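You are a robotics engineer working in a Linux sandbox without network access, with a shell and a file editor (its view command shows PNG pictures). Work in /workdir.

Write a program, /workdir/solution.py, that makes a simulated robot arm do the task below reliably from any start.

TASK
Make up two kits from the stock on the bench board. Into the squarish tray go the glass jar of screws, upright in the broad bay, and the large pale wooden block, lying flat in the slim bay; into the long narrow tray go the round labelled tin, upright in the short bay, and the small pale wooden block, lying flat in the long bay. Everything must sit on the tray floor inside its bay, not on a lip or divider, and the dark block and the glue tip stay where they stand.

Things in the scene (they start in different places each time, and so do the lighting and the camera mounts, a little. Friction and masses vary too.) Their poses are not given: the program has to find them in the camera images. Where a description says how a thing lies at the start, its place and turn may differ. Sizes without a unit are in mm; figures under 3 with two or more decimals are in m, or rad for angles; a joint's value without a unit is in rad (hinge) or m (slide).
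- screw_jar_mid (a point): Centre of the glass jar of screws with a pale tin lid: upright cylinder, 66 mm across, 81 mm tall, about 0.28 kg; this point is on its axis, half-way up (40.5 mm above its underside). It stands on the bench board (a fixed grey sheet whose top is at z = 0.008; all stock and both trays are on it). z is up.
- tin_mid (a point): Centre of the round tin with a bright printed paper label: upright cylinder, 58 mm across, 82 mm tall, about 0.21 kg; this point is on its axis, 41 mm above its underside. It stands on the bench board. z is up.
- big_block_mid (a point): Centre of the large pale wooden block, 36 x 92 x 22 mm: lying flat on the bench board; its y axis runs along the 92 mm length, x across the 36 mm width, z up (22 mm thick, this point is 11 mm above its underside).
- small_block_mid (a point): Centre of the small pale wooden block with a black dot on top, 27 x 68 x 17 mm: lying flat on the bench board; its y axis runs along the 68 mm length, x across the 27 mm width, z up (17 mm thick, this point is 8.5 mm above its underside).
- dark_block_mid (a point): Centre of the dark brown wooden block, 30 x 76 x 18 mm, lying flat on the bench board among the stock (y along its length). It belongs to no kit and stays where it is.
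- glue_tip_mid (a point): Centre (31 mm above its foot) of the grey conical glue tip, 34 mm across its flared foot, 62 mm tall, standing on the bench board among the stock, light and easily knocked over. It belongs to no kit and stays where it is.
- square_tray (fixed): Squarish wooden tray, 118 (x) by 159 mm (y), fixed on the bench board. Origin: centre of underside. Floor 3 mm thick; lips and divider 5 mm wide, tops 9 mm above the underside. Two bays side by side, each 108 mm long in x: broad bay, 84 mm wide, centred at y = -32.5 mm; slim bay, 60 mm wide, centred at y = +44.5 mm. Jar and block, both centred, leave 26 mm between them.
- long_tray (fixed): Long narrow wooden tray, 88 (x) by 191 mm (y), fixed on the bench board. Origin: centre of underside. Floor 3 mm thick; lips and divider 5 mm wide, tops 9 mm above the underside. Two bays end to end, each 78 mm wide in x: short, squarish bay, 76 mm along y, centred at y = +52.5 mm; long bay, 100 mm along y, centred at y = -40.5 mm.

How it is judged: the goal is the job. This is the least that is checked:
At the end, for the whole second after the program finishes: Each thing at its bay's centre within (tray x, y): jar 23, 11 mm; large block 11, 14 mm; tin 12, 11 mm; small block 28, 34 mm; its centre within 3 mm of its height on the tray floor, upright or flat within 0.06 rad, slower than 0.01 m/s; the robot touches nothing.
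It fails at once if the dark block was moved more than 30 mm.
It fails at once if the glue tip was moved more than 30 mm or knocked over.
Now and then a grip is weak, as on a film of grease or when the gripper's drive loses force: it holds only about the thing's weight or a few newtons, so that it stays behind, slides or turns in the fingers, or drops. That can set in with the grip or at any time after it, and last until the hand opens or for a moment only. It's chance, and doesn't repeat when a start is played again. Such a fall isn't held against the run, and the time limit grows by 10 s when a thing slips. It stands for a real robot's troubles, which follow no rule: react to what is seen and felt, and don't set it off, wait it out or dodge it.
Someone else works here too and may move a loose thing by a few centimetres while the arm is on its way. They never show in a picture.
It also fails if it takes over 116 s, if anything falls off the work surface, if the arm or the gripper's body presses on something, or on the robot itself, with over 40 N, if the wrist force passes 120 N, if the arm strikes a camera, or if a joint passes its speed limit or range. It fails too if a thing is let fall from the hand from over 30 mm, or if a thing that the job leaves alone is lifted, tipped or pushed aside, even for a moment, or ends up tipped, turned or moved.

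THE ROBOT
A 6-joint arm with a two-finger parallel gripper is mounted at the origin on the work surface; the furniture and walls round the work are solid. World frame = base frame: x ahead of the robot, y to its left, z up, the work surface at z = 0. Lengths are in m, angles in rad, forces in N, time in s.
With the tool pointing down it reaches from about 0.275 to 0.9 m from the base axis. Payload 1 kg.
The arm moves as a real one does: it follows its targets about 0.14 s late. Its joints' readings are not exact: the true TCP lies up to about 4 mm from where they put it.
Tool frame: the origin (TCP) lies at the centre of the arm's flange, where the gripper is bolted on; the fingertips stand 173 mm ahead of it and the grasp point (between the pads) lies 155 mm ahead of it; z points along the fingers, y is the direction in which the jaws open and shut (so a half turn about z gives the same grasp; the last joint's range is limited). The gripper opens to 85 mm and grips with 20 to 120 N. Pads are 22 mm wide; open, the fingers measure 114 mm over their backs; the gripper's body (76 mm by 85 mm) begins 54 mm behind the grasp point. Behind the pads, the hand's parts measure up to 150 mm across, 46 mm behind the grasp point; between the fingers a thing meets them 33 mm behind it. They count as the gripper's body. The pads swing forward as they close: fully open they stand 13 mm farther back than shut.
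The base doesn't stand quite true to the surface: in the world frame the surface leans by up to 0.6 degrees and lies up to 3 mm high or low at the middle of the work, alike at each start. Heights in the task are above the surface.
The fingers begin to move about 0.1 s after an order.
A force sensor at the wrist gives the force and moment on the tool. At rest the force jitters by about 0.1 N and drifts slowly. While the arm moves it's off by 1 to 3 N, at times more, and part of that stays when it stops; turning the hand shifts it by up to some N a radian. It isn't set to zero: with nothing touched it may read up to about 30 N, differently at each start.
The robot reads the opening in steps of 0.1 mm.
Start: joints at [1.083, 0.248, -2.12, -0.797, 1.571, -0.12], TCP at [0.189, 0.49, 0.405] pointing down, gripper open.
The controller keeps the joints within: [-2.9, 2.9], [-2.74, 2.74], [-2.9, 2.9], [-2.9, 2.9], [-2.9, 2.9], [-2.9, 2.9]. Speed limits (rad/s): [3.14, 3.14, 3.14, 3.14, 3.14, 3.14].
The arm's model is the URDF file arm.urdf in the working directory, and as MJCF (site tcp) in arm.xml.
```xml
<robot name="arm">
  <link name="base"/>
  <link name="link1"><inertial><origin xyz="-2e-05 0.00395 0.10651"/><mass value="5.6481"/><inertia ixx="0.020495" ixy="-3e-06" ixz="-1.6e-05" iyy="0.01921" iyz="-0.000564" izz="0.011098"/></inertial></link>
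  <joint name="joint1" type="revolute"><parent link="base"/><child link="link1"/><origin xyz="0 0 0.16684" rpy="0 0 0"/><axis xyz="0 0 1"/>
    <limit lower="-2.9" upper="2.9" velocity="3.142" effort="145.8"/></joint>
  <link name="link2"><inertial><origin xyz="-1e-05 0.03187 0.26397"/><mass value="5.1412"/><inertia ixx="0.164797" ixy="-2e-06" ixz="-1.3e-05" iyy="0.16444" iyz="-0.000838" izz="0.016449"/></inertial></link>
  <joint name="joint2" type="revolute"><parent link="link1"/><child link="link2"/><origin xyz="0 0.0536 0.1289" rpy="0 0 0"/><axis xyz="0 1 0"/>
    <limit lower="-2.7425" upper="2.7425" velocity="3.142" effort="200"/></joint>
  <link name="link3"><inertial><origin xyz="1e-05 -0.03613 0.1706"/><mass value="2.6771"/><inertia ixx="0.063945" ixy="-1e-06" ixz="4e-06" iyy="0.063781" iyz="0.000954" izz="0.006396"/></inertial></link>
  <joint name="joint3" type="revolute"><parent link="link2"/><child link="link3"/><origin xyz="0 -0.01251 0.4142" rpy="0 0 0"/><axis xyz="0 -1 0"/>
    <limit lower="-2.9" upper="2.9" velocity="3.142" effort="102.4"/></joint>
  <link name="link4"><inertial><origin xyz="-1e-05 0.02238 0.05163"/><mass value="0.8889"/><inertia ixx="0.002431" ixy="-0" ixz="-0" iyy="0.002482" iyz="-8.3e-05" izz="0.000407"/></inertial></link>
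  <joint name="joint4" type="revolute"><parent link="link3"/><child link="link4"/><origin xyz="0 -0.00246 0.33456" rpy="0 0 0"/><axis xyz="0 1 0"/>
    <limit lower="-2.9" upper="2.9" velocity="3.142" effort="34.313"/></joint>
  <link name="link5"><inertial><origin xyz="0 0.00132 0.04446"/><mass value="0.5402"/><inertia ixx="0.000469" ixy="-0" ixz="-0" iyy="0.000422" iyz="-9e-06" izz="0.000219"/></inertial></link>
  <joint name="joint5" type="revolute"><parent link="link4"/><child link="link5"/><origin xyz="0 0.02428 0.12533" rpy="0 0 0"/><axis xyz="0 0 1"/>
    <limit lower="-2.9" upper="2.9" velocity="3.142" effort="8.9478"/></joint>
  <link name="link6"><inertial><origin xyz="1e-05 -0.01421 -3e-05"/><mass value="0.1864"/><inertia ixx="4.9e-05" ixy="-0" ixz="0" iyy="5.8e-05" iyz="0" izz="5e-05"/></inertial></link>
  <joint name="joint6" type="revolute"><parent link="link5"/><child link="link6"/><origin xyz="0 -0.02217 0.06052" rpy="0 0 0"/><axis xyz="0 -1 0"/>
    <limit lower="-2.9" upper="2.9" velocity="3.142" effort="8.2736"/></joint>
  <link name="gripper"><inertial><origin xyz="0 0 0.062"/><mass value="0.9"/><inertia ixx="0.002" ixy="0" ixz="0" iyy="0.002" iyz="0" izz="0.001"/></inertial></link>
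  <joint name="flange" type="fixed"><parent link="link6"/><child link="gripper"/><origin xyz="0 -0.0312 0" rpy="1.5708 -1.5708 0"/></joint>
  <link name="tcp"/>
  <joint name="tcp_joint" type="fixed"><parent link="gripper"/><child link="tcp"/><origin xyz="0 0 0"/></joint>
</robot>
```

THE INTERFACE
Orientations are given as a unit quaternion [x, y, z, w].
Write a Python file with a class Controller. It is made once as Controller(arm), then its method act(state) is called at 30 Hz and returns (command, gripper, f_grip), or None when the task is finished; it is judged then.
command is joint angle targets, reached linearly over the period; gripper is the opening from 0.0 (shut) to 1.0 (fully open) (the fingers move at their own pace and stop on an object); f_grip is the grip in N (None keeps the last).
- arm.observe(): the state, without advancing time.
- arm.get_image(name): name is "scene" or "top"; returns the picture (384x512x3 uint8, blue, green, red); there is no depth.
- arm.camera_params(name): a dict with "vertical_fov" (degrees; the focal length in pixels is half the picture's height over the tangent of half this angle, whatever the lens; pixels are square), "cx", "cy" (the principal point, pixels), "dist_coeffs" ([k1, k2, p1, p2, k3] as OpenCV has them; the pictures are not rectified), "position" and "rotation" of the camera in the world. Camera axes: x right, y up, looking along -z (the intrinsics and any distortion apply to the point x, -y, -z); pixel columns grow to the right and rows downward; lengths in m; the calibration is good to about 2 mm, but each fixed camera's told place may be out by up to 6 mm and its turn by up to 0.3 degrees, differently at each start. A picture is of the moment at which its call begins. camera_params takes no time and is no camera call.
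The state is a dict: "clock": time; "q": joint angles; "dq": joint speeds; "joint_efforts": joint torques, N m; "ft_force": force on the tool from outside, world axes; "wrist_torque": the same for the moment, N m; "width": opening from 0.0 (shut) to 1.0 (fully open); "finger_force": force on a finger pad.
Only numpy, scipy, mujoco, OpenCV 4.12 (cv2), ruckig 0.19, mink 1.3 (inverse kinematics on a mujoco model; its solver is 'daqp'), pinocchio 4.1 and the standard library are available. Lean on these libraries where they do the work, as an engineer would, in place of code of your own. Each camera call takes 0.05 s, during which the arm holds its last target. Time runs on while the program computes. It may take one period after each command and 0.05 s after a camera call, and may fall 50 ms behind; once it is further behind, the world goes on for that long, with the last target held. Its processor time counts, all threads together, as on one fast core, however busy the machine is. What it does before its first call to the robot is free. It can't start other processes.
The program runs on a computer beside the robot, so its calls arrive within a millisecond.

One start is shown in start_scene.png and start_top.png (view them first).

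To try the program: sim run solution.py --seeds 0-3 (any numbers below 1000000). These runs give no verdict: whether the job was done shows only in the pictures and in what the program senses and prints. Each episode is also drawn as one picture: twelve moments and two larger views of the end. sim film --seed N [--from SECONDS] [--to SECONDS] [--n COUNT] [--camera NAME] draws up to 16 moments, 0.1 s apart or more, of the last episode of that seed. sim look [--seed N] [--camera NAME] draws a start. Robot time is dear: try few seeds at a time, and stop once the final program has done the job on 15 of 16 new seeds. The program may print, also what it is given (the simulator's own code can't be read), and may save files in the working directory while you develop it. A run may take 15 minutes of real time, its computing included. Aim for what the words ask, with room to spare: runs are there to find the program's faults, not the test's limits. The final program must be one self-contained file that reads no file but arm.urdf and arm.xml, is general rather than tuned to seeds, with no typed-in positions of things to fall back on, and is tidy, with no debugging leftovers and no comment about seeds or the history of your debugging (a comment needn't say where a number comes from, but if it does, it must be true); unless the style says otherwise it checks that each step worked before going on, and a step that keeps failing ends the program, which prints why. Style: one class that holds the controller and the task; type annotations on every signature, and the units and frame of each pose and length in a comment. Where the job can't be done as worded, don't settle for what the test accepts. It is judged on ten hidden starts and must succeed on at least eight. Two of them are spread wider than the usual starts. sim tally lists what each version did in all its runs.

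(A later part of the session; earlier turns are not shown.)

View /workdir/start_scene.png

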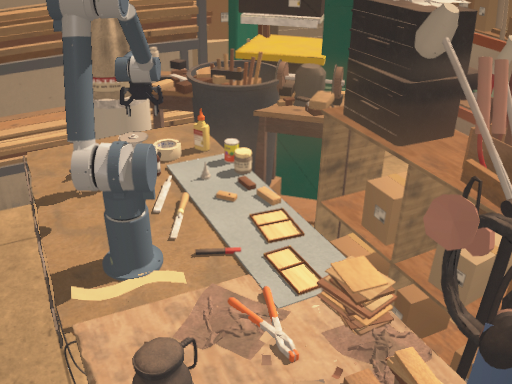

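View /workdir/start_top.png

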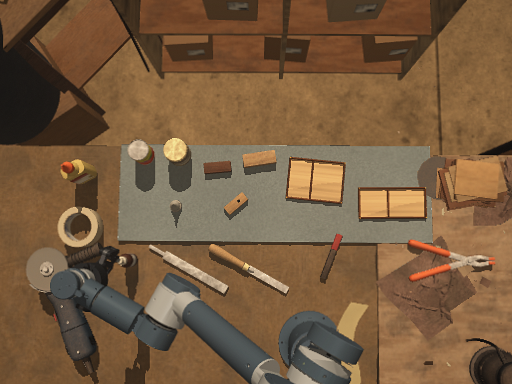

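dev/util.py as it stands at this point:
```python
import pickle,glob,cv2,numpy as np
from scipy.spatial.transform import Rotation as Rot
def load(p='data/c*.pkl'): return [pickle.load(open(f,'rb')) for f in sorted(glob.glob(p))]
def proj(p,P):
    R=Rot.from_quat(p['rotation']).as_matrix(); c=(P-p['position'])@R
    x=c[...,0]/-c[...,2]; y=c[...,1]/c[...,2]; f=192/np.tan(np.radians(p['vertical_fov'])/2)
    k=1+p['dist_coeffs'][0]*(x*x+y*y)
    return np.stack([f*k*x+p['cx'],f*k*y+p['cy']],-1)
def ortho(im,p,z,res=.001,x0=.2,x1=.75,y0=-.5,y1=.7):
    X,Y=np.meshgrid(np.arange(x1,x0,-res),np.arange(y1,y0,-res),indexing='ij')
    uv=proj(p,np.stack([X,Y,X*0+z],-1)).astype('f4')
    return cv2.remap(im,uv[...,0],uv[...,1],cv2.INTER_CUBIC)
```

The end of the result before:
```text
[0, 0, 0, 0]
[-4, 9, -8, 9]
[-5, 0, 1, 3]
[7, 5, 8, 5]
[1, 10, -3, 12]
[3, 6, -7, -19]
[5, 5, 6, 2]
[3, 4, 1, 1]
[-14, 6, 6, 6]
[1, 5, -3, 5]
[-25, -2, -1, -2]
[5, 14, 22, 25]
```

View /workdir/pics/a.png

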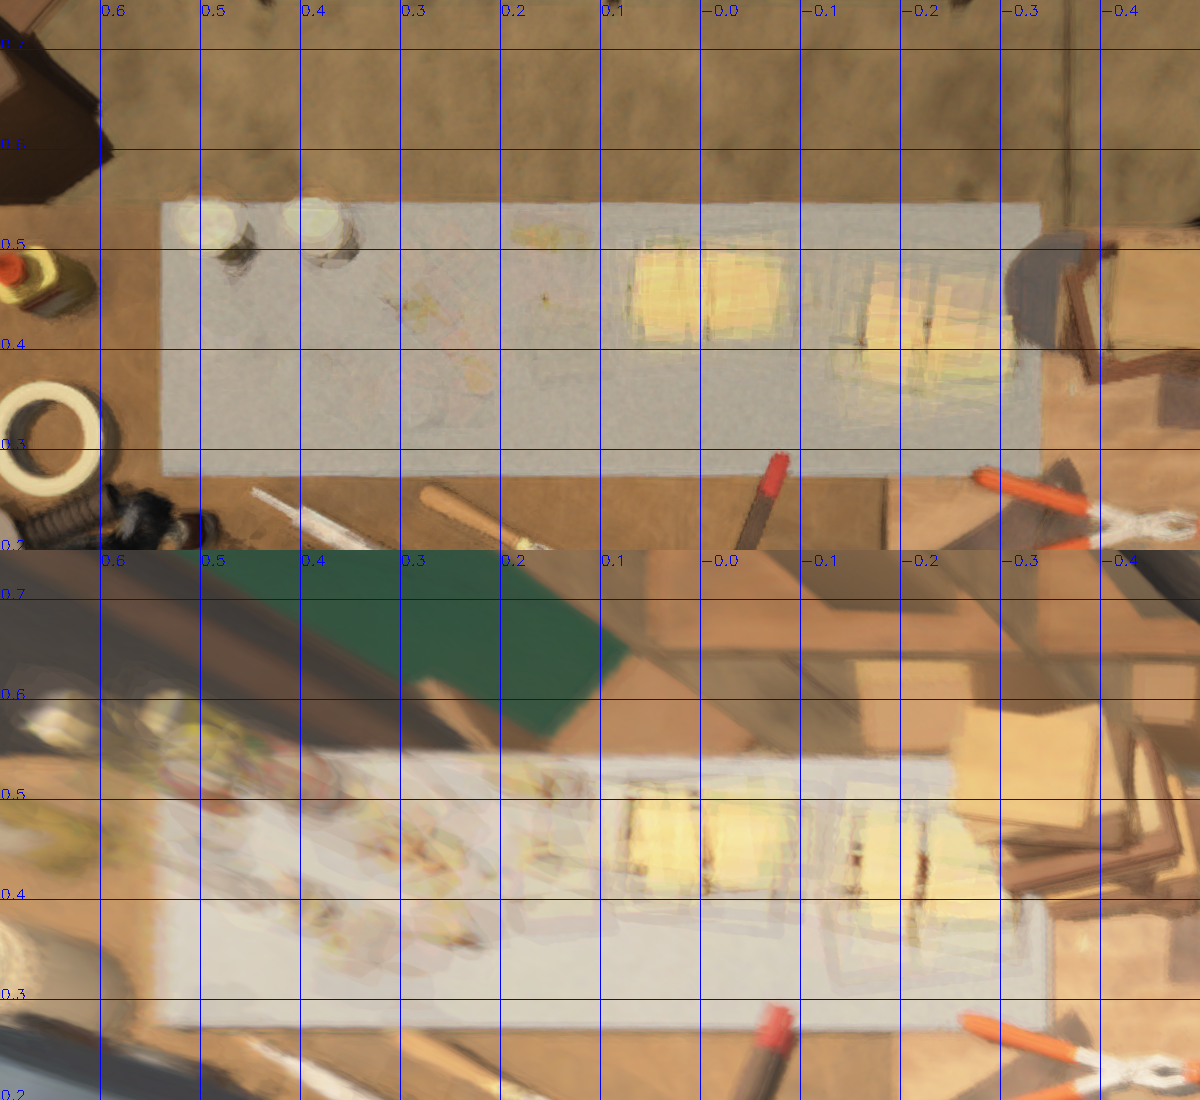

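```bash
cd /workdir; cat > dev/exp1.py <<'E'
import numpy as np, cv2, pickle, os, time, mujoco, mink, ruckig
from scipy.spatial.transform import Rotation as Rot
class Controller:
    def __init__(s, arm):
        s.arm=arm; s.m=mujoco.MjModel.from_xml_path('arm.xml'); s.cfg=mink.Configuration(s.m); s.fkc=mink.Configuration(s.m)
        s.task=mink.FrameTask('tcp','site',1.,1.,lm_damping=1e-6)
        s.g=s.run(); s.w=1.; s.log=[]; s.shots=[]
    def fk(s,q):
        s.fkc.update(q); T=s.fkc.get_transform_frame_to_world('tcp','site').as_matrix(); return T[:3,3]+T[:3,2]*.155,T[:3,:3]
    def ik(s,p):
        R=(Rot.from_euler('z',p[3])*Rot.from_euler('y',np.pi-p[4])).as_matrix()
        s.task.set_target(mink.SE3.from_rotation_and_translation(mink.SO3.from_matrix(R),p[:3]-R[:,2]*.155))
        for i in range(3): s.cfg.integrate_inplace(mink.solve_ik(s.cfg,[s.task],1.,'daqp',1e-9),1.)
        return s.cfg.q.copy()
    def move(s,goal,v=.4,stop=None):
        o=ruckig.Ruckig(5,1/30); i=ruckig.InputParameter(5); tr=ruckig.Trajectory(5)
        i.current_position=list(s.p); i.target_position=list(goal); i.max_velocity=[v]*3+[1.5]*2; i.max_acceleration=[1.2]*3+[4]*2; i.max_jerk=[8]*3+[25]*2
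        i.synchronization=ruckig.Synchronization.Phase
        o.calculate(i,tr)
        for t in np.arange(1/30,tr.duration+1/30,1/30):
            s.p=np.array(tr.at_time(t)[0]); s.q=s.ik(s.p); yield
            if stop and stop(): return
    def wait(s,t):
        for i in range(int(t*30)): yield
    def shot(s):
        s.shots.append(dict(st=s.st,p=s.p.copy(),fk=s.fk(s.st['q']),**{c:s.arm.get_image(c) for c in ('top','scene')},**{c+'_p':s.arm.camera_params(c) for c in ('top','scene')}))
    def run(s):
        s.q=s.st['q']; s.cfg.update(s.q); p,R=s.fk(s.q); print(p,R)
        s.p=np.array([*p,np.arctan2(-R[0,1],R[1,1]),0]); print(s.p)
        s.shot()
        for p,w in [([.45,.42,.14,0,0],1),([.45,.22,.14,0,0],1),([.45,.22,.14,.4,.7],1),([.45,.22,.14,.4,.7],0),([.42,-.2,.08,-.4,.7],0),([.42,-.2,.08,-.4,.7],.5),([.42,-.2,.08,0,0],1),([.32,-.0,.06,0,0],0)]:
            s.w=w
            yield from s.move(np.array(p,float)); yield from s.wait(.6); s.shot(); print(s.st['clock'],s.st['q'],s.fk(s.st['q'])[0]-s.p[:3],s.st['width'])
        f0=s.st['ft_force'][2]
        yield from s.move(np.array([.32,0,.015,0,0]),.02,lambda:s.st['ft_force'][2]-f0>4)
        yield from s.wait(.5)
        yield from s.move(np.array([.32,0,.06,0,0]))
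        pickle.dump((s.shots,s.log),open('/workdir/data/e1.pkl','wb'))
    def act(s, st):
        s.st=st
        try: next(s.g)
        except StopIteration: return None
        s.log.append((st,s.p.copy(),s.fk(st['q'])[0]))
        return s.q,s.w,40
E
sim run dev/exp1.py --seeds 0; cat > dev/a2.py <<'E'
import sys; sys.path.insert(0,'dev')
from util import *
S,L=pickle.load(open('data/e1.pkl','rb'))
T=[]
for s in S[1:]:
    r=[]
    for c in ('top','scene'):
        u,v=proj(s[c+'_p'],s['fk'][0]).astype(int)
        r.append(cv2.resize(s[c][v-45:v+45,u-45:u+45],None,fx=5,fy=5,interpolation=cv2.INTER_CUBIC))
    T.append(np.hstack(r))
cv2.imwrite('pics/a.png',np.vstack([np.hstack(T[i:i+2]) for i in range(0,8,2)]))
np.set_printoptions(precision=4,suppress=True,linewidth=200)
for st,p,f in L[:70:3]+L[-60:]: print(round(st['clock'],2),p[:3],f,st['ft_force'].round(1),st['width'])
E
python dev/a2.py
```

View /workdir/pics/a.png

```text
seed 0: ran (17.4 s)
  peaks (forces smoothed over 0.04 s; joint_speed as a share of its limit): {'wrist_N': 24.65, 'joint_speed': 0.92}
  printed:
    [0.18659826 0.48585801 0.24277119] [[ 0.35944392  0.93312632 -0.00867926]
     [ 0.9329865  -0.35954174 -0.01630751]
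     [-0.01833752 -0.002236   -0.99982935]]
    [ 0.18659826  0.48585801  0.24277119 -1.93857404  0.        ]
    2.5333 [ 0.64871594  0.63533253 -1.93582813 -0.99796563  1.57082013 -2.49302411] [-0.0004794  -0.00022936 -0.00128459] 1.0003747072599531
    4.2333 [ 0.32908816  0.48688615 -2.29635272 -1.21300953  1.5708254  -2.81283896] [9.45822316e-05 1.93342612e-04 2.35664188e-04] 1.0003747072599531
    5.9667 [ 0.63835412  1.1073607  -2.50836005 -2.72287013  1.41131845 -2.9000361 ] [-0.07302013  0.09684662 -0.0004259 ] 1.0003747072599531
    6.6667 [ 0.63874626  1.10788829 -2.50889156 -2.72291632  1.41121681 -2.90003416] [-0.07334389  0.09682024 -0.00073413] 0.14370023419203745
    8.9 [-0.17353394  1.32808049 -2.47010234 -2.90058729  1.41693632 -2.90004172] [0.04978905 0.14909565 0.00518148] 0.0
    9.6 [-0.17396156  1.32846771 -2.46989915 -2.90059384  1.41706354 -2.90004247] [0.04975628 0.14892329 0.00501163] 0.5001873536299766
    11.3333 [ 0.11991104  0.67555028 -2.62202575 -1.72515175  1.554187   -2.90004406] [-3.73838667e-02  3.05979763e-01 -1.75376430e-04] 1.0003747072599531
    13.0333 [ 0.20185621  0.99869297 -2.8624145  -2.29068044  1.56403345 -2.90003792] [-2.50095932e-02  1.23142647e-01  6.08598657e-05] 0.0
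seed 0 drawn, picture: /workdir/pics/film_13_0.png
1 run
0.0 [0.1866 0.4859 0.2428] [0.1866 0.4859 0.2428] [  7.4  14.4 -24.2] 1.0003747072599531
0.2 [0.1879 0.4855 0.2422] [0.1866 0.4857 0.2425] [  7.2  15.1 -24.2] 1.0003747072599531
0.3 [0.1936 0.4841 0.2401] [0.1859 0.4845 0.2408] [  6.8  14.2 -24.4] 1.0003747072599531
0.4 [0.2046 0.4814 0.2357] [0.1889 0.4843 0.2402] [  6.3  14.7 -23.3] 1.0003747072599531
0.5 [0.221  0.4773 0.2294] [0.1966 0.4825 0.2373] [  6.3  14.7 -23.6] 1.0003747072599531
0.6 [0.2408 0.4723 0.2216] [0.2094 0.4794 0.2322] [  5.3  14.5 -23.9] 1.0003747072599531
0.7 [0.2612 0.4672 0.2137] [0.2265 0.4746 0.2247] [  4.9  14.6 -23.8] 1.0003747072599531
0.8 [0.2815 0.4621 0.2057] [0.2451 0.4684 0.2155] [  4.6  14.5 -25.1] 1.0003747072599531
0.9 [0.3019 0.457  0.1978] [0.2653 0.4635 0.2076] [  4.3  13.5 -24.3] 1.0003747072599531
1.0 [0.3223 0.4519 0.1898] [0.2856 0.4585 0.1997] [  4.7  14.1 -25. ] 1.0003747072599531
1.1 [0.3427 0.4468 0.1819] [0.3059 0.4535 0.1916] [  4.1  13.5 -24.5] 1.0003747072599531
1.2 [0.3631 0.4417 0.1739] [0.3262 0.4486 0.1836] [  4.5  14.2 -24.6] 1.0003747072599531
1.3 [0.3834 0.4366 0.166 ] [0.3465 0.4436 0.1756] [  2.   12.4 -24.4] 1.0003747072599531
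1.4 [0.4038 0.4316 0.158 ] [0.3668 0.4386 0.1675] [  3.   13.6 -24.7] 1.0003747072599531
1.5 [0.4226 0.4268 0.1507] [0.3871 0.4336 0.1594] [  3.1  12.6 -24.2] 1.0003747072599531
1.6 [0.437  0.4233 0.1451] [0.4067 0.4286 0.1515] [  3.   12.  -23.9] 1.0003747072599531
1.7 [0.4459 0.421  0.1416] [0.4236 0.4241 0.1446] [  3.2  10.4 -24.5] 1.0003747072599531
1.8 [0.4495 0.4201 0.1402] [0.4358 0.4209 0.1396] [  2.8  10.4 -24.6] 1.0003747072599531
1.9 [0.45 0.42 0.14] [0.4428 0.4191 0.1367] [  3.5   9.9 -24.3] 1.0003747072599531
2.0 [0.45 0.42 0.14] [0.4456 0.4186 0.1359] [  2.8   9.7 -24.4] 1.0003747072599531
2.1 [0.45 0.42 0.14] [0.4476 0.4194 0.1375] [  2.7   9.9 -23.7] 1.0003747072599531
2.2 [0.45 0.42 0.14] [0.4484 0.4196 0.1379] [  2.4   9.9 -24.5] 1.0003747072599531
2.3 [0.45 0.42 0.14] [0.4489 0.4197 0.1383] [  2.5  10.2 -24.2] 1.0003747072599531
2.4 [0.45 0.42 0.14] [0.4493 0.4198 0.1386] [  2.6  10.1 -24.4] 1.0003747072599531
14.1 [0.32  0.    0.041] [0.2947 0.1231 0.0442] [  2.4  10.3 -23.5] 0.0
14.13 [0.32   0.     0.0403] [0.2947 0.1231 0.0436] [  2.7  10.2 -24.1] 0.0
14.17 [0.32   0.     0.0397] [0.2948 0.1231 0.0429] [  2.6  10.4 -23.8] 0.0
14.2 [0.32  0.    0.039] [0.2948 0.1231 0.0422] [  2.8  10.2 -24.1] 0.0
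14.23 [0.32   0.     0.0383] [0.2948 0.1231 0.0416] [  2.6  10.  -24. ] 0.0
14.27 [0.32   0.     0.0377] [0.2948 0.1231 0.0409] [  2.4   9.6 -24. ] 0.0
14.3 [0.32  0.    0.037] [0.2948 0.1231 0.0402] [  2.8  10.3 -24. ] 0.0
14.33 [0.32   0.     0.0363] [0.2948 0.1231 0.0396] [  2.7  10.1 -23.9] 0.0
14.37 [0.32   0.     0.0357] [0.2948 0.1231 0.0389] [  2.5  10.  -24. ] 0.0
14.4 [0.32  0.    0.035] [0.2948 0.1232 0.0382] [  3.    9.7 -24.2] 0.0
14.43 [0.32   0.     0.0343] [0.2948 0.1232 0.0376] [  2.7   9.8 -24.6] 0.0
14.47 [0.32   0.     0.0337] [0.2948 0.1232 0.0369] [  2.9   9.9 -23.9] 0.0
14.5 [0.32  0.    0.033] [0.2948 0.1232 0.0362] [  2.8  10.3 -23.9] 0.0
14.53 [0.32   0.     0.0323] [0.2948 0.1232 0.0356] [  3.   10.1 -23.8] 0.0
14.57 [0.32   0.     0.0317] [0.2948 0.1232 0.0349] [  2.8   9.7 -23.8] 0.0
14.6 [0.32  0.    0.031] [0.2948 0.1232 0.0342] [  2.7  10.3 -24. ] 0.0
14.63 [0.32   0.     0.0303] [0.2948 0.1232 0.0336] [  2.7   9.7 -24.3] 0.0
14.67 [0.32   0.     0.0297] [0.2948 0.1232 0.0329] [  2.7   9.9 -24. ] 0.0
14.7 [0.32  0.    0.029] [0.2948 0.1232 0.0322] [  2.8  10.  -24.2] 0.0
14.73 [0.32   0.     0.0283] [0.2948 0.1232 0.0316] [  2.7  10.  -24. ] 0.0
14.77 [0.32   0.     0.0277] [0.2948 0.1232 0.0309] [  2.9  10.2 -23.8] 0.0
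14.8 [0.32  0.    0.027] [0.2948 0.1232 0.0302] [  2.7   9.9 -24. ] 0.0
14.83 [0.32   0.     0.0263] [0.2948 0.1232 0.0296] [  2.3  10.  -24.3] 0.0
14.87 [0.32   0.     0.0257] [0.2948 0.1232 0.0289] [  2.5  10.  -24.5] 0.0
14.9 [0.32  0.    0.025] [0.2948 0.1232 0.0282] [  2.5   9.8 -24.2] 0.0
14.93 [0.32   0.     0.0243] [0.2948 0.1232 0.0276] [  2.8   9.9 -24.2] 0.0
14.97 [0.32   0.     0.0237] [0.2948 0.1232 0.0269] [  2.5  10.  -23.8] 0.0
15.0 [0.32  0.    0.023] [0.2948 0.1232 0.0262] [  2.5   9.9 -24.3] 0.0
15.03 [0.32   0.     0.0223] [0.2948 0.1232 0.0256] [  2.7   9.8 -24.1] 0.0
15.07 [0.32   0.     0.0223] [0.2948 0.1232 0.0255] [  1.4   9.7 -19.5] -0.0
15.1 [0.32   0.     0.0223] [0.2948 0.1232 0.0254] [ -1.2   9.4 -12.8] -0.0
15.13 [0.32   0.     0.0223] [0.2948 0.1232 0.0254] [-4.7  8.6 -4.1] -0.0
15.17 [0.32   0.     0.0223] [0.2947 0.1232 0.0254] [-4.1  8.7 -5.2] 0.0
15.2 [0.32   0.     0.0223] [0.2947 0.1232 0.0254] [-4.7  8.2 -3. ] 0.0
15.23 [0.32   0.     0.0223] [0.2947 0.1232 0.0253] [-5.2  7.8 -1.2] 0.0
15.27 [0.32   0.     0.0223] [0.2947 0.1232 0.0254] [-4.9  8.2 -1.6] 0.0
15.3 [0.32   0.     0.0223] [0.2947 0.1232 0.0253] [-5.3  8.1 -0.9] 0.0
15.33 [0.32   0.     0.0223] [0.2947 0.1232 0.0254] [-5.4  8.2 -0.8] 0.0
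15.37 [0.32   0.     0.0223] [0.2947 0.1232 0.0253] [-5.6  8.3 -1. ] 0.0
15.4 [0.32   0.     0.0223] [0.2947 0.1232 0.0254] [-5.5  8.1 -0.8] 0.0
15.43 [0.32   0.     0.0223] [0.2947 0.1232 0.0254] [-5.6  8.2 -0.8] 0.0
15.47 [0.32   0.     0.0223] [0.2947 0.1232 0.0254] [-5.4  8.  -0.8] 0.0
15.5 [0.32   0.     0.0223] [0.2947 0.1232 0.0254] [-5.4  7.9 -0.9] 0.0
15.53 [0.32   0.     0.0223] [0.2947 0.1232 0.0253] [-5.5  8.1 -0.8] 0.0
15.57 [0.32   0.     0.0224] [0.2947 0.1232 0.0253] [-5.5  8.2 -0.8] 0.0
15.6 [0.32   0.     0.0227] [0.2947 0.1232 0.0254] [-5.6  7.8 -0.6] 0.0
15.63 [0.32   0.     0.0237] [0.2947 0.1232 0.0254] [-5.4  8.2 -0.9] 0.0
15.67 [0.32   0.     0.0255] [0.2947 0.1232 0.0253] [-5.6  8.1 -0.9] 0.0
15.7 [0.32   0.     0.0284] [0.2947 0.1232 0.0254] [-5.7  8.1 -0.7] 0.0
15.73 [0.32   0.     0.0322] [0.2947 0.1232 0.0254] [-5.6  8.2 -1.5] 0.0
15.77 [0.32   0.     0.0366] [0.2947 0.1232 0.0254] [-5.4  8.  -7.6] 0.0
15.8 [0.32   0.     0.0413] [0.2948 0.1232 0.0254] [ -2.1   9.1 -18.5] -0.0
15.83 [0.32   0.     0.0459] [0.2954 0.1233 0.0262] [  3.6  10.5 -25.9] -0.0
15.87 [0.32   0.     0.0503] [0.2958 0.1233 0.0287] [  3.2  10.3 -25.8] 0.0
15.9 [0.32   0.     0.0541] [0.296  0.1235 0.0324] [  3.   10.2 -24.7] 0.0
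15.93 [0.32   0.     0.0569] [0.2963 0.1236 0.0365] [  3.2  10.3 -24.8] 0.0
15.97 [0.32   0.     0.0587] [0.2965 0.1235 0.0408] [  2.7  10.3 -24.8] 0.0
16.0 [0.32   0.     0.0596] [0.2967 0.1236 0.0451] [  2.7  10.  -23.3] 0.0
16.03 [0.32 0.   0.06] [0.297  0.1237 0.0492] [  3.3   9.9 -23.4] 0.0
16.07 [ 0.32 -0.    0.06] [0.2973 0.1237 0.0527] [  3.3   9.6 -23.4] 0.0
```

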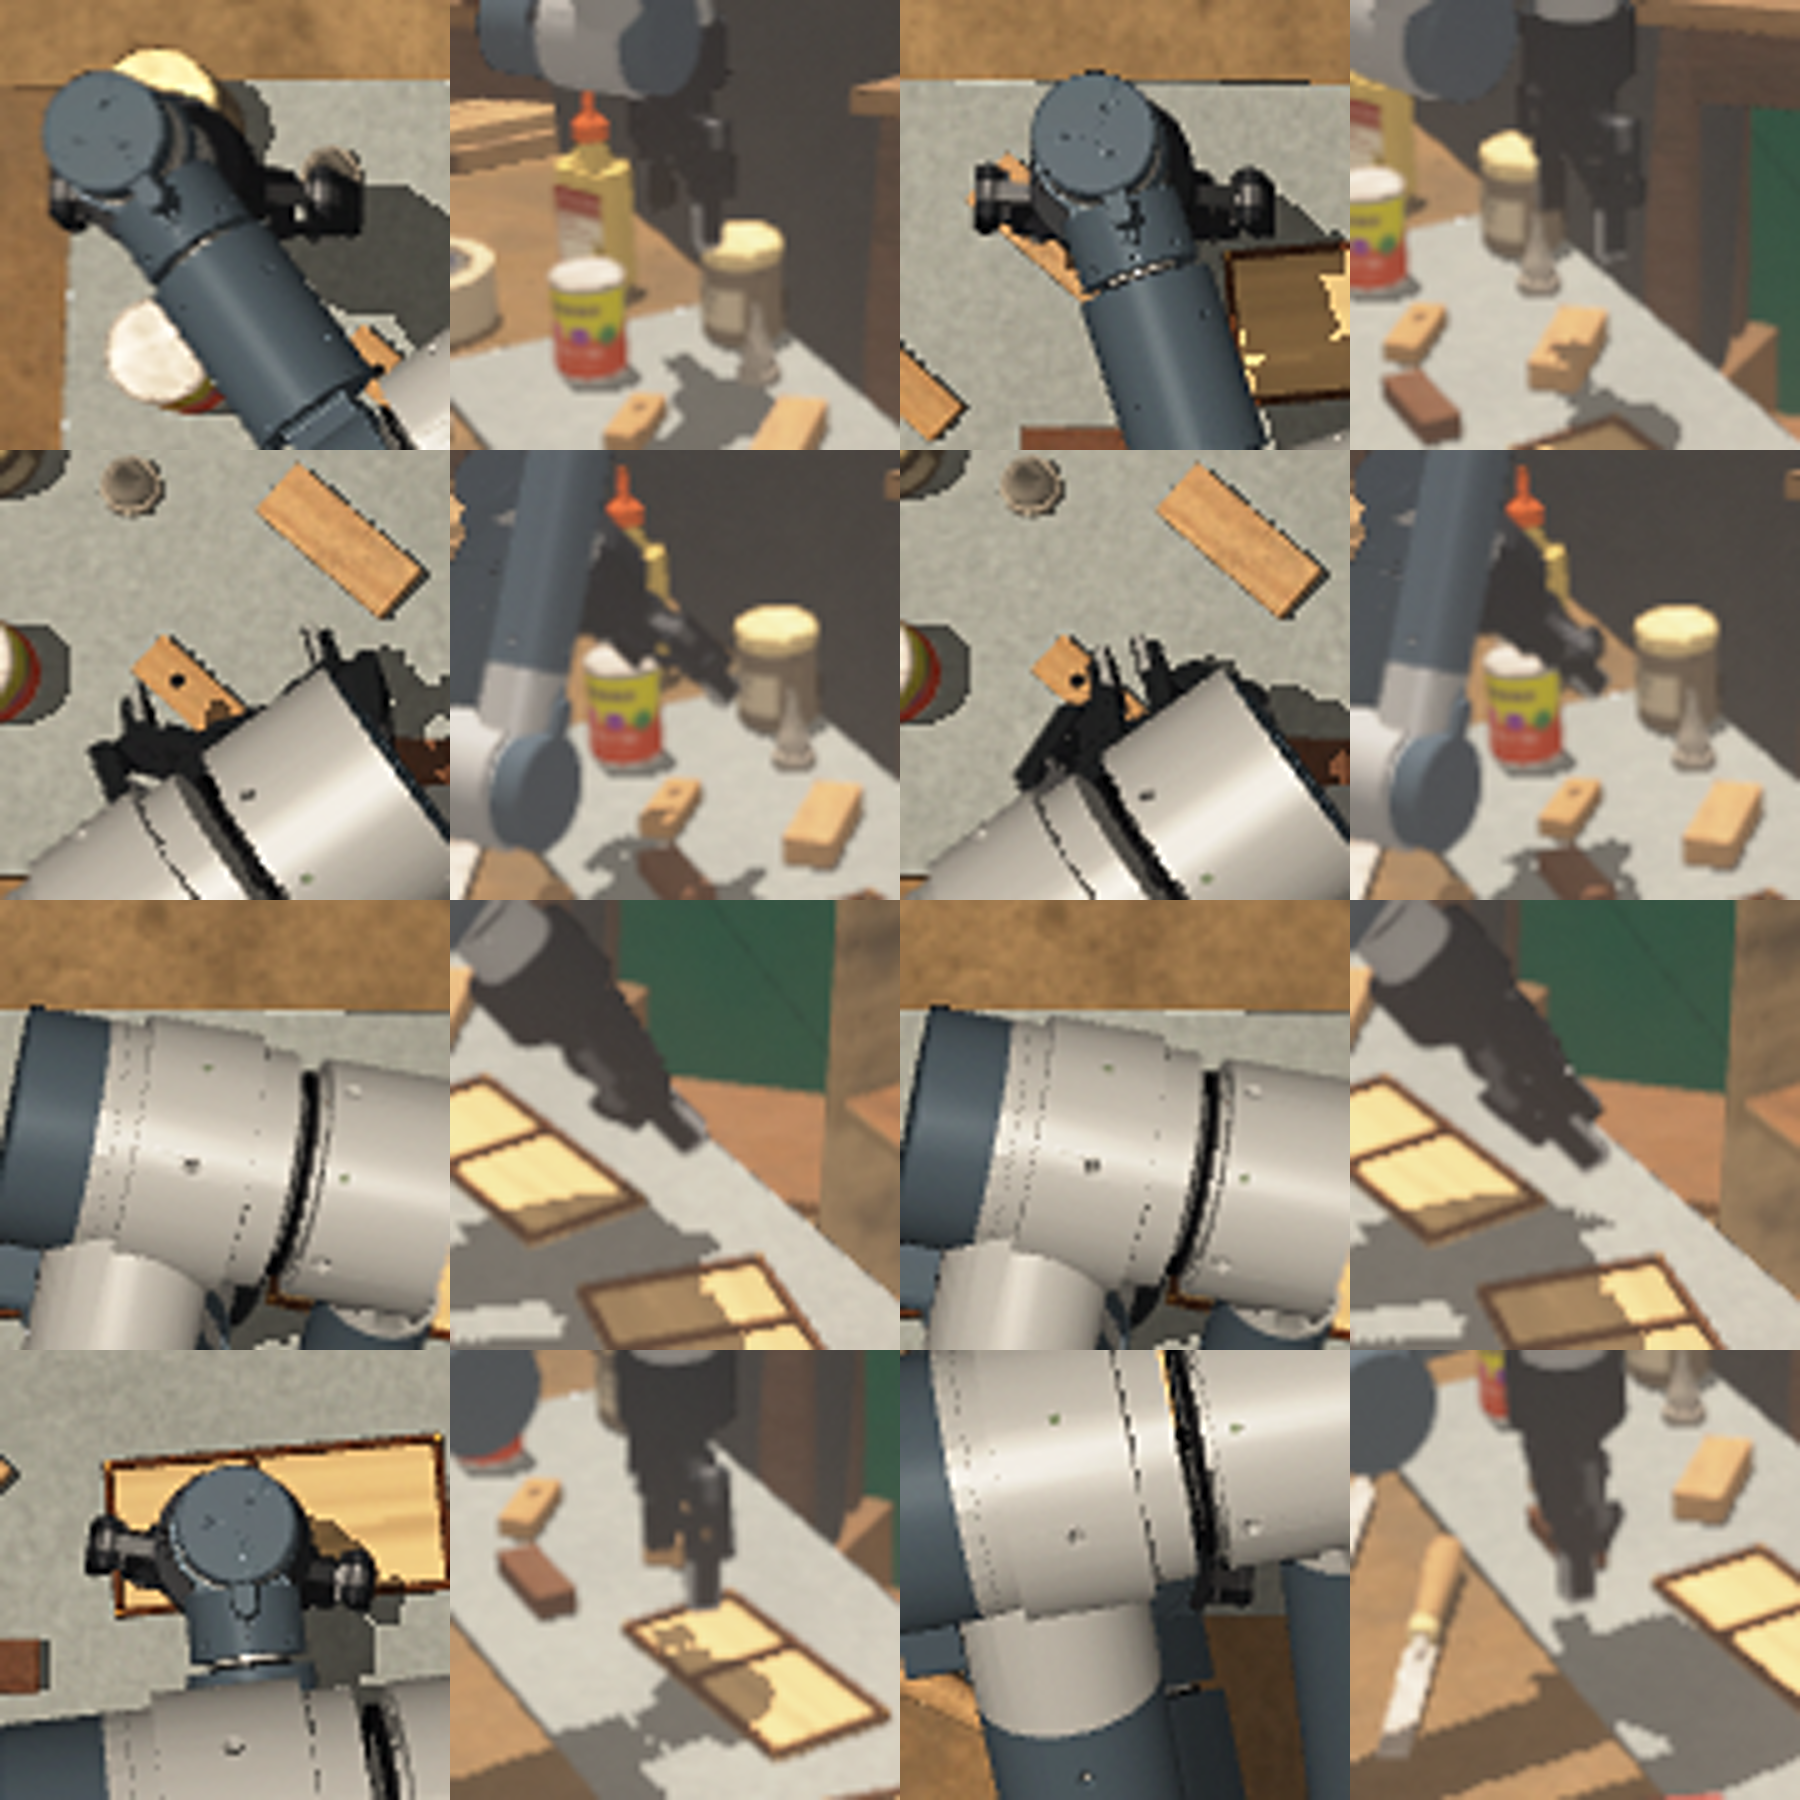

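```bash
cd /workdir; cat > dev/a3.py <<'E'
import sys; sys.path.insert(0,'dev')
from util import *
D=load()
O=[ortho(d['top'],d['top_p'],.03,.0007,.27,.58,.12,.56) for d in D]
cv2.imwrite('pics/a.png',np.vstack([np.hstack(O[i:i+3]) for i in (0,3,6,9)]))
S,L=pickle.load(open('data/e1.pkl','rb'))
T=[]
for i in (1,2,7):
    s=S[i]; p,R=s['fk']; c=p-R[:,2]*.25
    o=ortho(s['top'],s['top_p'],c[2],.00025,c[0]-.06,c[0]+.05999,c[1]-.06,c[1]+.05999)[:480,:480]; cv2.circle(o,(240,240),104,(0,0,255)); T.append(o)
cv2.imwrite('pics/b.png',np.hstack(T))
E
python dev/a3.py
```

View /workdir/pics/a.png

View /workdir/pics/b.png

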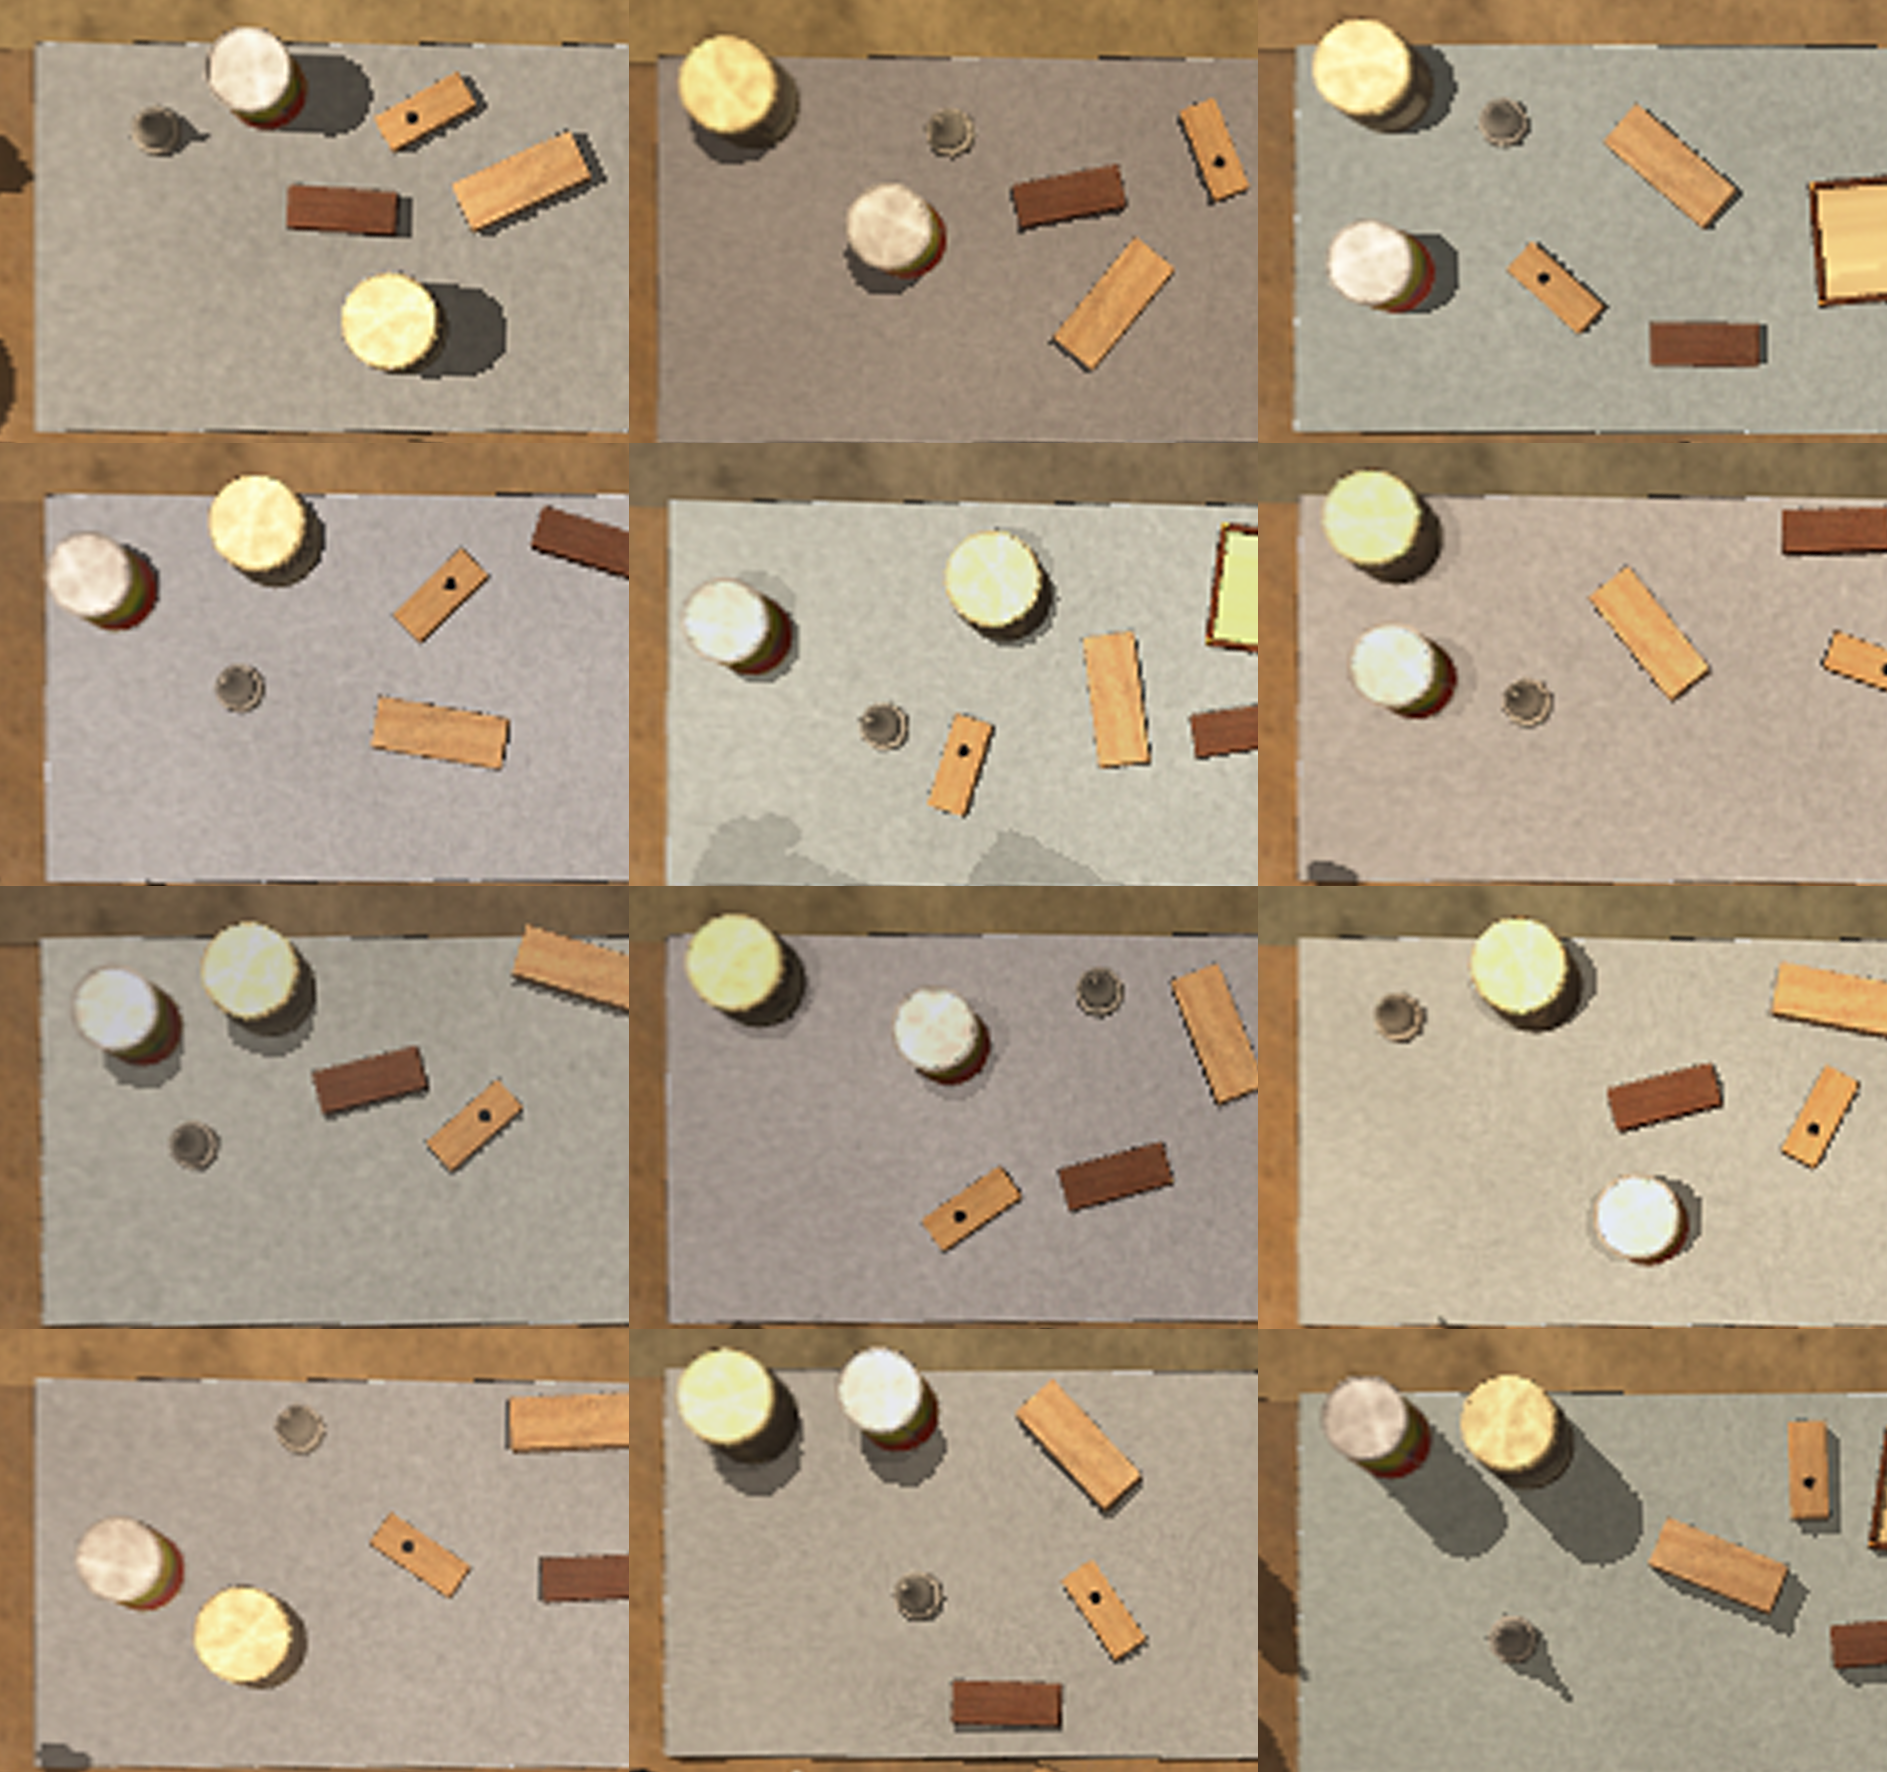

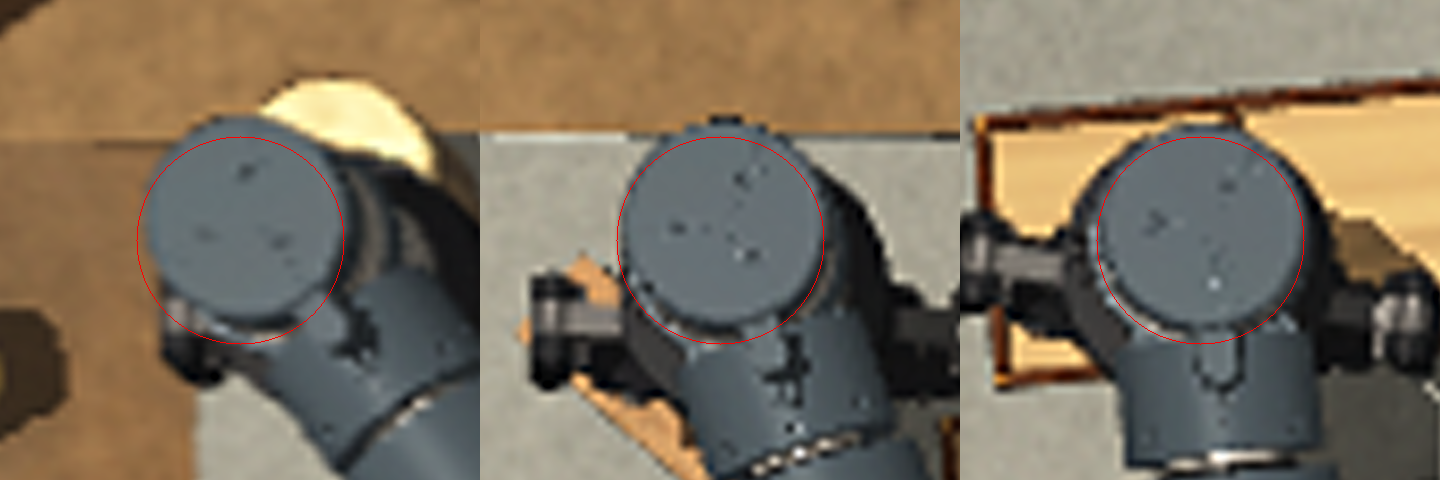

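```bash
cd /workdir; cat > dev/a4.py <<'E'
import sys; sys.path.insert(0,'dev')
from util import *
D=load()
# hand-clicked points in the 0.7 mm rectified montage: tin, jar, big, small, dark, tip
pts=[[(250,70),(390,320),(520,180),(445,100),(342,210),(155,128)],[(890,226),(728,85),(1112,305),(1205,125),(1068,197),(945,130)],[(1370,262),(1362,68),(1670,165),(1575,305),(1705,343),(1502,120)],
[(88,575),(257,522),(440,733),(422,612),(580,540),(237,686)],[(725,620),(993,578),(1116,698),(955,790),(1225,730),(882,722)],[(1390,666),(1372,518),(1650,632),(1850,655),(1830,530),(1525,700)],
[(115,1008),(250,970),(570,965),(455,1142),(370,1081),(192,1142)],[(936,1030),(735,962),(1215,1032),(990,1195),(1115,1176),(1098,990)],[(1638,1218),(1520,965),(1830,995),(1832,1090),(1665,1097),(1397,1014)],
[(120,1560),(243,1635),(570,1422),(440,1570),(590,1578),(298,1426)],[(880,1392),(725,1396),(1078,1445),(1117,1632),(1006,1704),(916,1594)],[(1363,1416),(1508,1422),(1718,1565),(1808,1445),(1865,1642),(1515,1638)]]
O=[ortho(d['top'],d['top_p'],.03,.0007,.27,.58,.12,.56) for d in D]
M=np.vstack([np.hstack(O[i:i+3]) for i in (0,3,6,9)])
np.set_printoptions(precision=2,suppress=True,linewidth=220)
def f(c,b): l=np.log(c/b); return np.array([l.mean(),l[2]-l[0],l[2]-l[1]])
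for k,p in enumerate(pts):
    b=np.median(O[k].reshape(-1,3),0)
    t=ortho(D[k]['top'],D[k]['top_p'],.01,.002,.3,.52,-.3,.05).reshape(-1,3).astype(float); fl=np.median(t[(t[:,2]-t[:,0]>70)&(t[:,2]>170)],0)
    print(b,*[f(np.median(M[y-8:y+8,x-8:x+8].reshape(-1,3),0),b) for x,y in p],f(fl,b))
import mujoco
from scipy.optimize import least_squares
m=mujoco.MjModel.from_xml_path('arm.xml');d=mujoco.MjData(m)
for z in (.025,.06,.1,.14):
  for r in (.29,.31,.33,.36,.45,.75):
    def res(q):
        d.qpos[:]=q;mujoco.mj_kinematics(m,d);R=d.site_xmat[0].reshape(3,3);return np.r_[d.site_xpos[0]-[r,0,z+.155],R[:2,2],q[5]]
    q=least_squares(res,[0,.5,-2.2,-1.2,1.57,0]).x;res(q);print(z,r,q,d.xpos[3])
E
python dev/a4.py
```

```text
[143. 161. 174.] [ 0.34 -0.01 -0.02] [ 0.34  0.1  -0.07] [0.02 0.53 0.2 ] [-0.1   0.63  0.24] [-0.67  0.73  0.43] [-0.94  0.13  0.05] [0.24 0.33 0.01]
[117. 135. 154.] [ 0.38  0.03 -0.02] [ 0.4   0.23 -0.06] [0.08 0.54 0.18] [0.   0.62 0.21] [-0.63  0.72  0.38] [-0.49  0.12  0.02] [0.29 0.42 0.03]
[149. 167. 172.] [0.33 0.02 0.02] [0.29 0.24 0.03] [-0.05  0.57  0.25] [-0.14  0.66  0.28] [-0.73  0.74  0.46] [-0.61  0.15  0.08] [0.11 0.48 0.15]
[164. 171. 181.] [0.22 0.08 0.02] [ 0.26  0.23 -0.01] [-0.12  0.6   0.23] [-0.21  0.69  0.26] [-0.81  0.75  0.42] [-0.64  0.16  0.06] [0.03 0.54 0.15]
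[172. 190. 196.] [ 0.17 -0.04 -0.04] [ 0.15  0.03 -0.04] [-0.1   0.54  0.19] [-0.17  0.66  0.27] [-0.79  0.79  0.46] [-0.85  0.18  0.09] [ 0.07  0.28 -0.04]
[153. 173. 191.] [ 0.24 -0.1  -0.11] [ 0.21 -0.02 -0.12] [-0.04  0.48  0.13] [-0.12  0.63  0.22] [-0.72  0.77  0.42] [-0.7   0.15  0.05] [ 0.09  0.29 -0.06]
[145. 159. 166.] [ 0.21 -0.07 -0.04] [ 0.18  0.03 -0.04] [-0.09  0.54  0.23] [-0.15  0.6   0.26] [-0.7   0.6   0.38] [-0.71  0.11  0.07] [0.   0.42 0.1 ]
[139. 147. 160.] [ 0.3   0.01 -0.06] [ 0.24  0.21 -0.09] [-0.06  0.61  0.21] [-0.16  0.7   0.25] [-0.79  0.79  0.43] [-0.76  0.15  0.02] [0.14 0.4  0.01]
[163. 188. 202.] [ 0.22 -0.19 -0.09] [ 0.16 -0.02 -0.09] [-0.1   0.52  0.16] [-0.17  0.64  0.23] [-0.77  0.83  0.47] [-0.7   0.21  0.1 ] [ 0.04  0.3  -0.04]
[150. 165. 181.] [0.21 0.07 0.01] [ 0.28  0.17 -0.06] [-0.05  0.55  0.2 ] [-0.11  0.59  0.23] [-0.63  0.59  0.34] [-0.34  0.15  0.05] [0.16 0.39 0.06]
[144. 164. 178.] [ 0.34 -0.13 -0.09] [ 0.29  0.01 -0.09] [-0.    0.51  0.19] [-0.09  0.61  0.24] [-0.71  0.73  0.41] [-0.78  0.12  0.05] [ 0.21  0.24 -0.07]
[139. 159. 166.] [0.19 0.07 0.07] [0.26 0.29 0.04] [-0.08  0.57  0.26] [-0.14  0.65  0.29] [-0.78  0.71  0.46] [-0.87  0.1   0.07] [0.08 0.51 0.17]
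0.025 0.29 [-0.22  2.84 -3.37 -4.64  1.57 -0.  ] [ 0.13  0.01 -0.1 ]
0.025 0.31 [-0.2   1.26 -2.85 -2.55  1.57  0.  ] [ 0.4  -0.04  0.42]
0.025 0.33 [-0.19  1.14 -2.79 -2.37  1.57 -0.  ] [ 0.38 -0.03  0.47]
0.025 0.36 [-0.18  1.02 -2.71 -2.15  1.57 -0.  ] [ 0.35 -0.02  0.51]
0.025 0.45 [-0.14  0.87 -2.44 -1.74  1.57  0.  ] [ 0.32 -0.    0.56]
0.025 0.75 [-0.08  1.05 -1.44 -0.92  1.57  0.  ] [0.36 0.01 0.5 ]
0.06 0.29 [-0.22  2.43 -3.31 -4.17  1.57  0.  ] [ 0.27 -0.02 -0.02]
0.06 0.31 [-0.2   1.06 -2.9  -2.39  1.57  0.  ] [ 0.36 -0.03  0.5 ]
0.06 0.33 [-0.19  0.95 -2.83 -2.2   1.57 -0.  ] [ 0.34 -0.02  0.54]
0.06 0.36 [-0.18  0.84 -2.73 -2.    1.57 -0.  ] [ 0.31 -0.01  0.57]
0.06 0.45 [-0.14  0.74 -2.46 -1.63  1.57  0.  ] [0.28 0.   0.6 ]
0.06 0.75 [-0.08  0.99 -1.45 -0.87  1.57  0.  ] [0.35 0.01 0.52]
0.1 0.29 [-0.22  0.89 -2.99 -2.31  1.57 -0.  ] [ 0.32 -0.03  0.56]
0.1 0.31 [-0.2   0.74 -2.91 -2.08  1.57 -0.  ] [ 0.28 -0.02  0.6 ]
0.1 0.33 [-0.19  0.67 -2.84 -1.93  1.57  0.  ] [ 0.26 -0.01  0.62]
0.1 0.36 [-0.18  0.61 -2.74 -1.77  1.57  0.  ] [ 0.24 -0.    0.64]
0.1 0.45 [-0.14  0.58 -2.46 -1.48  1.57  0.  ] [0.23 0.01 0.64]
0.1 0.75 [-0.08  0.92 -1.46 -0.8   1.57  0.  ] [0.33 0.01 0.55]
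0.14 0.29 [-0.22  0.41 -2.94 -1.77  1.57 -0.  ] [0.17 0.   0.68]
0.14 0.31 [-0.2   0.37 -2.87 -1.67  1.57 -0.  ] [0.16 0.01 0.68]
0.14 0.33 [-0.19  0.36 -2.81 -1.6   1.57 -0.  ] [0.15 0.01 0.68]
0.14 0.36 [-0.18  0.37 -2.71 -1.51  1.57 -0.  ] [0.15 0.01 0.68]
0.14 0.45 [-0.14  0.43 -2.45 -1.31  1.57 -0.  ] [0.18 0.02 0.67]
0.14 0.75 [-0.08  0.85 -1.45 -0.72  1.57 -0.  ] [0.31 0.01 0.57]
```

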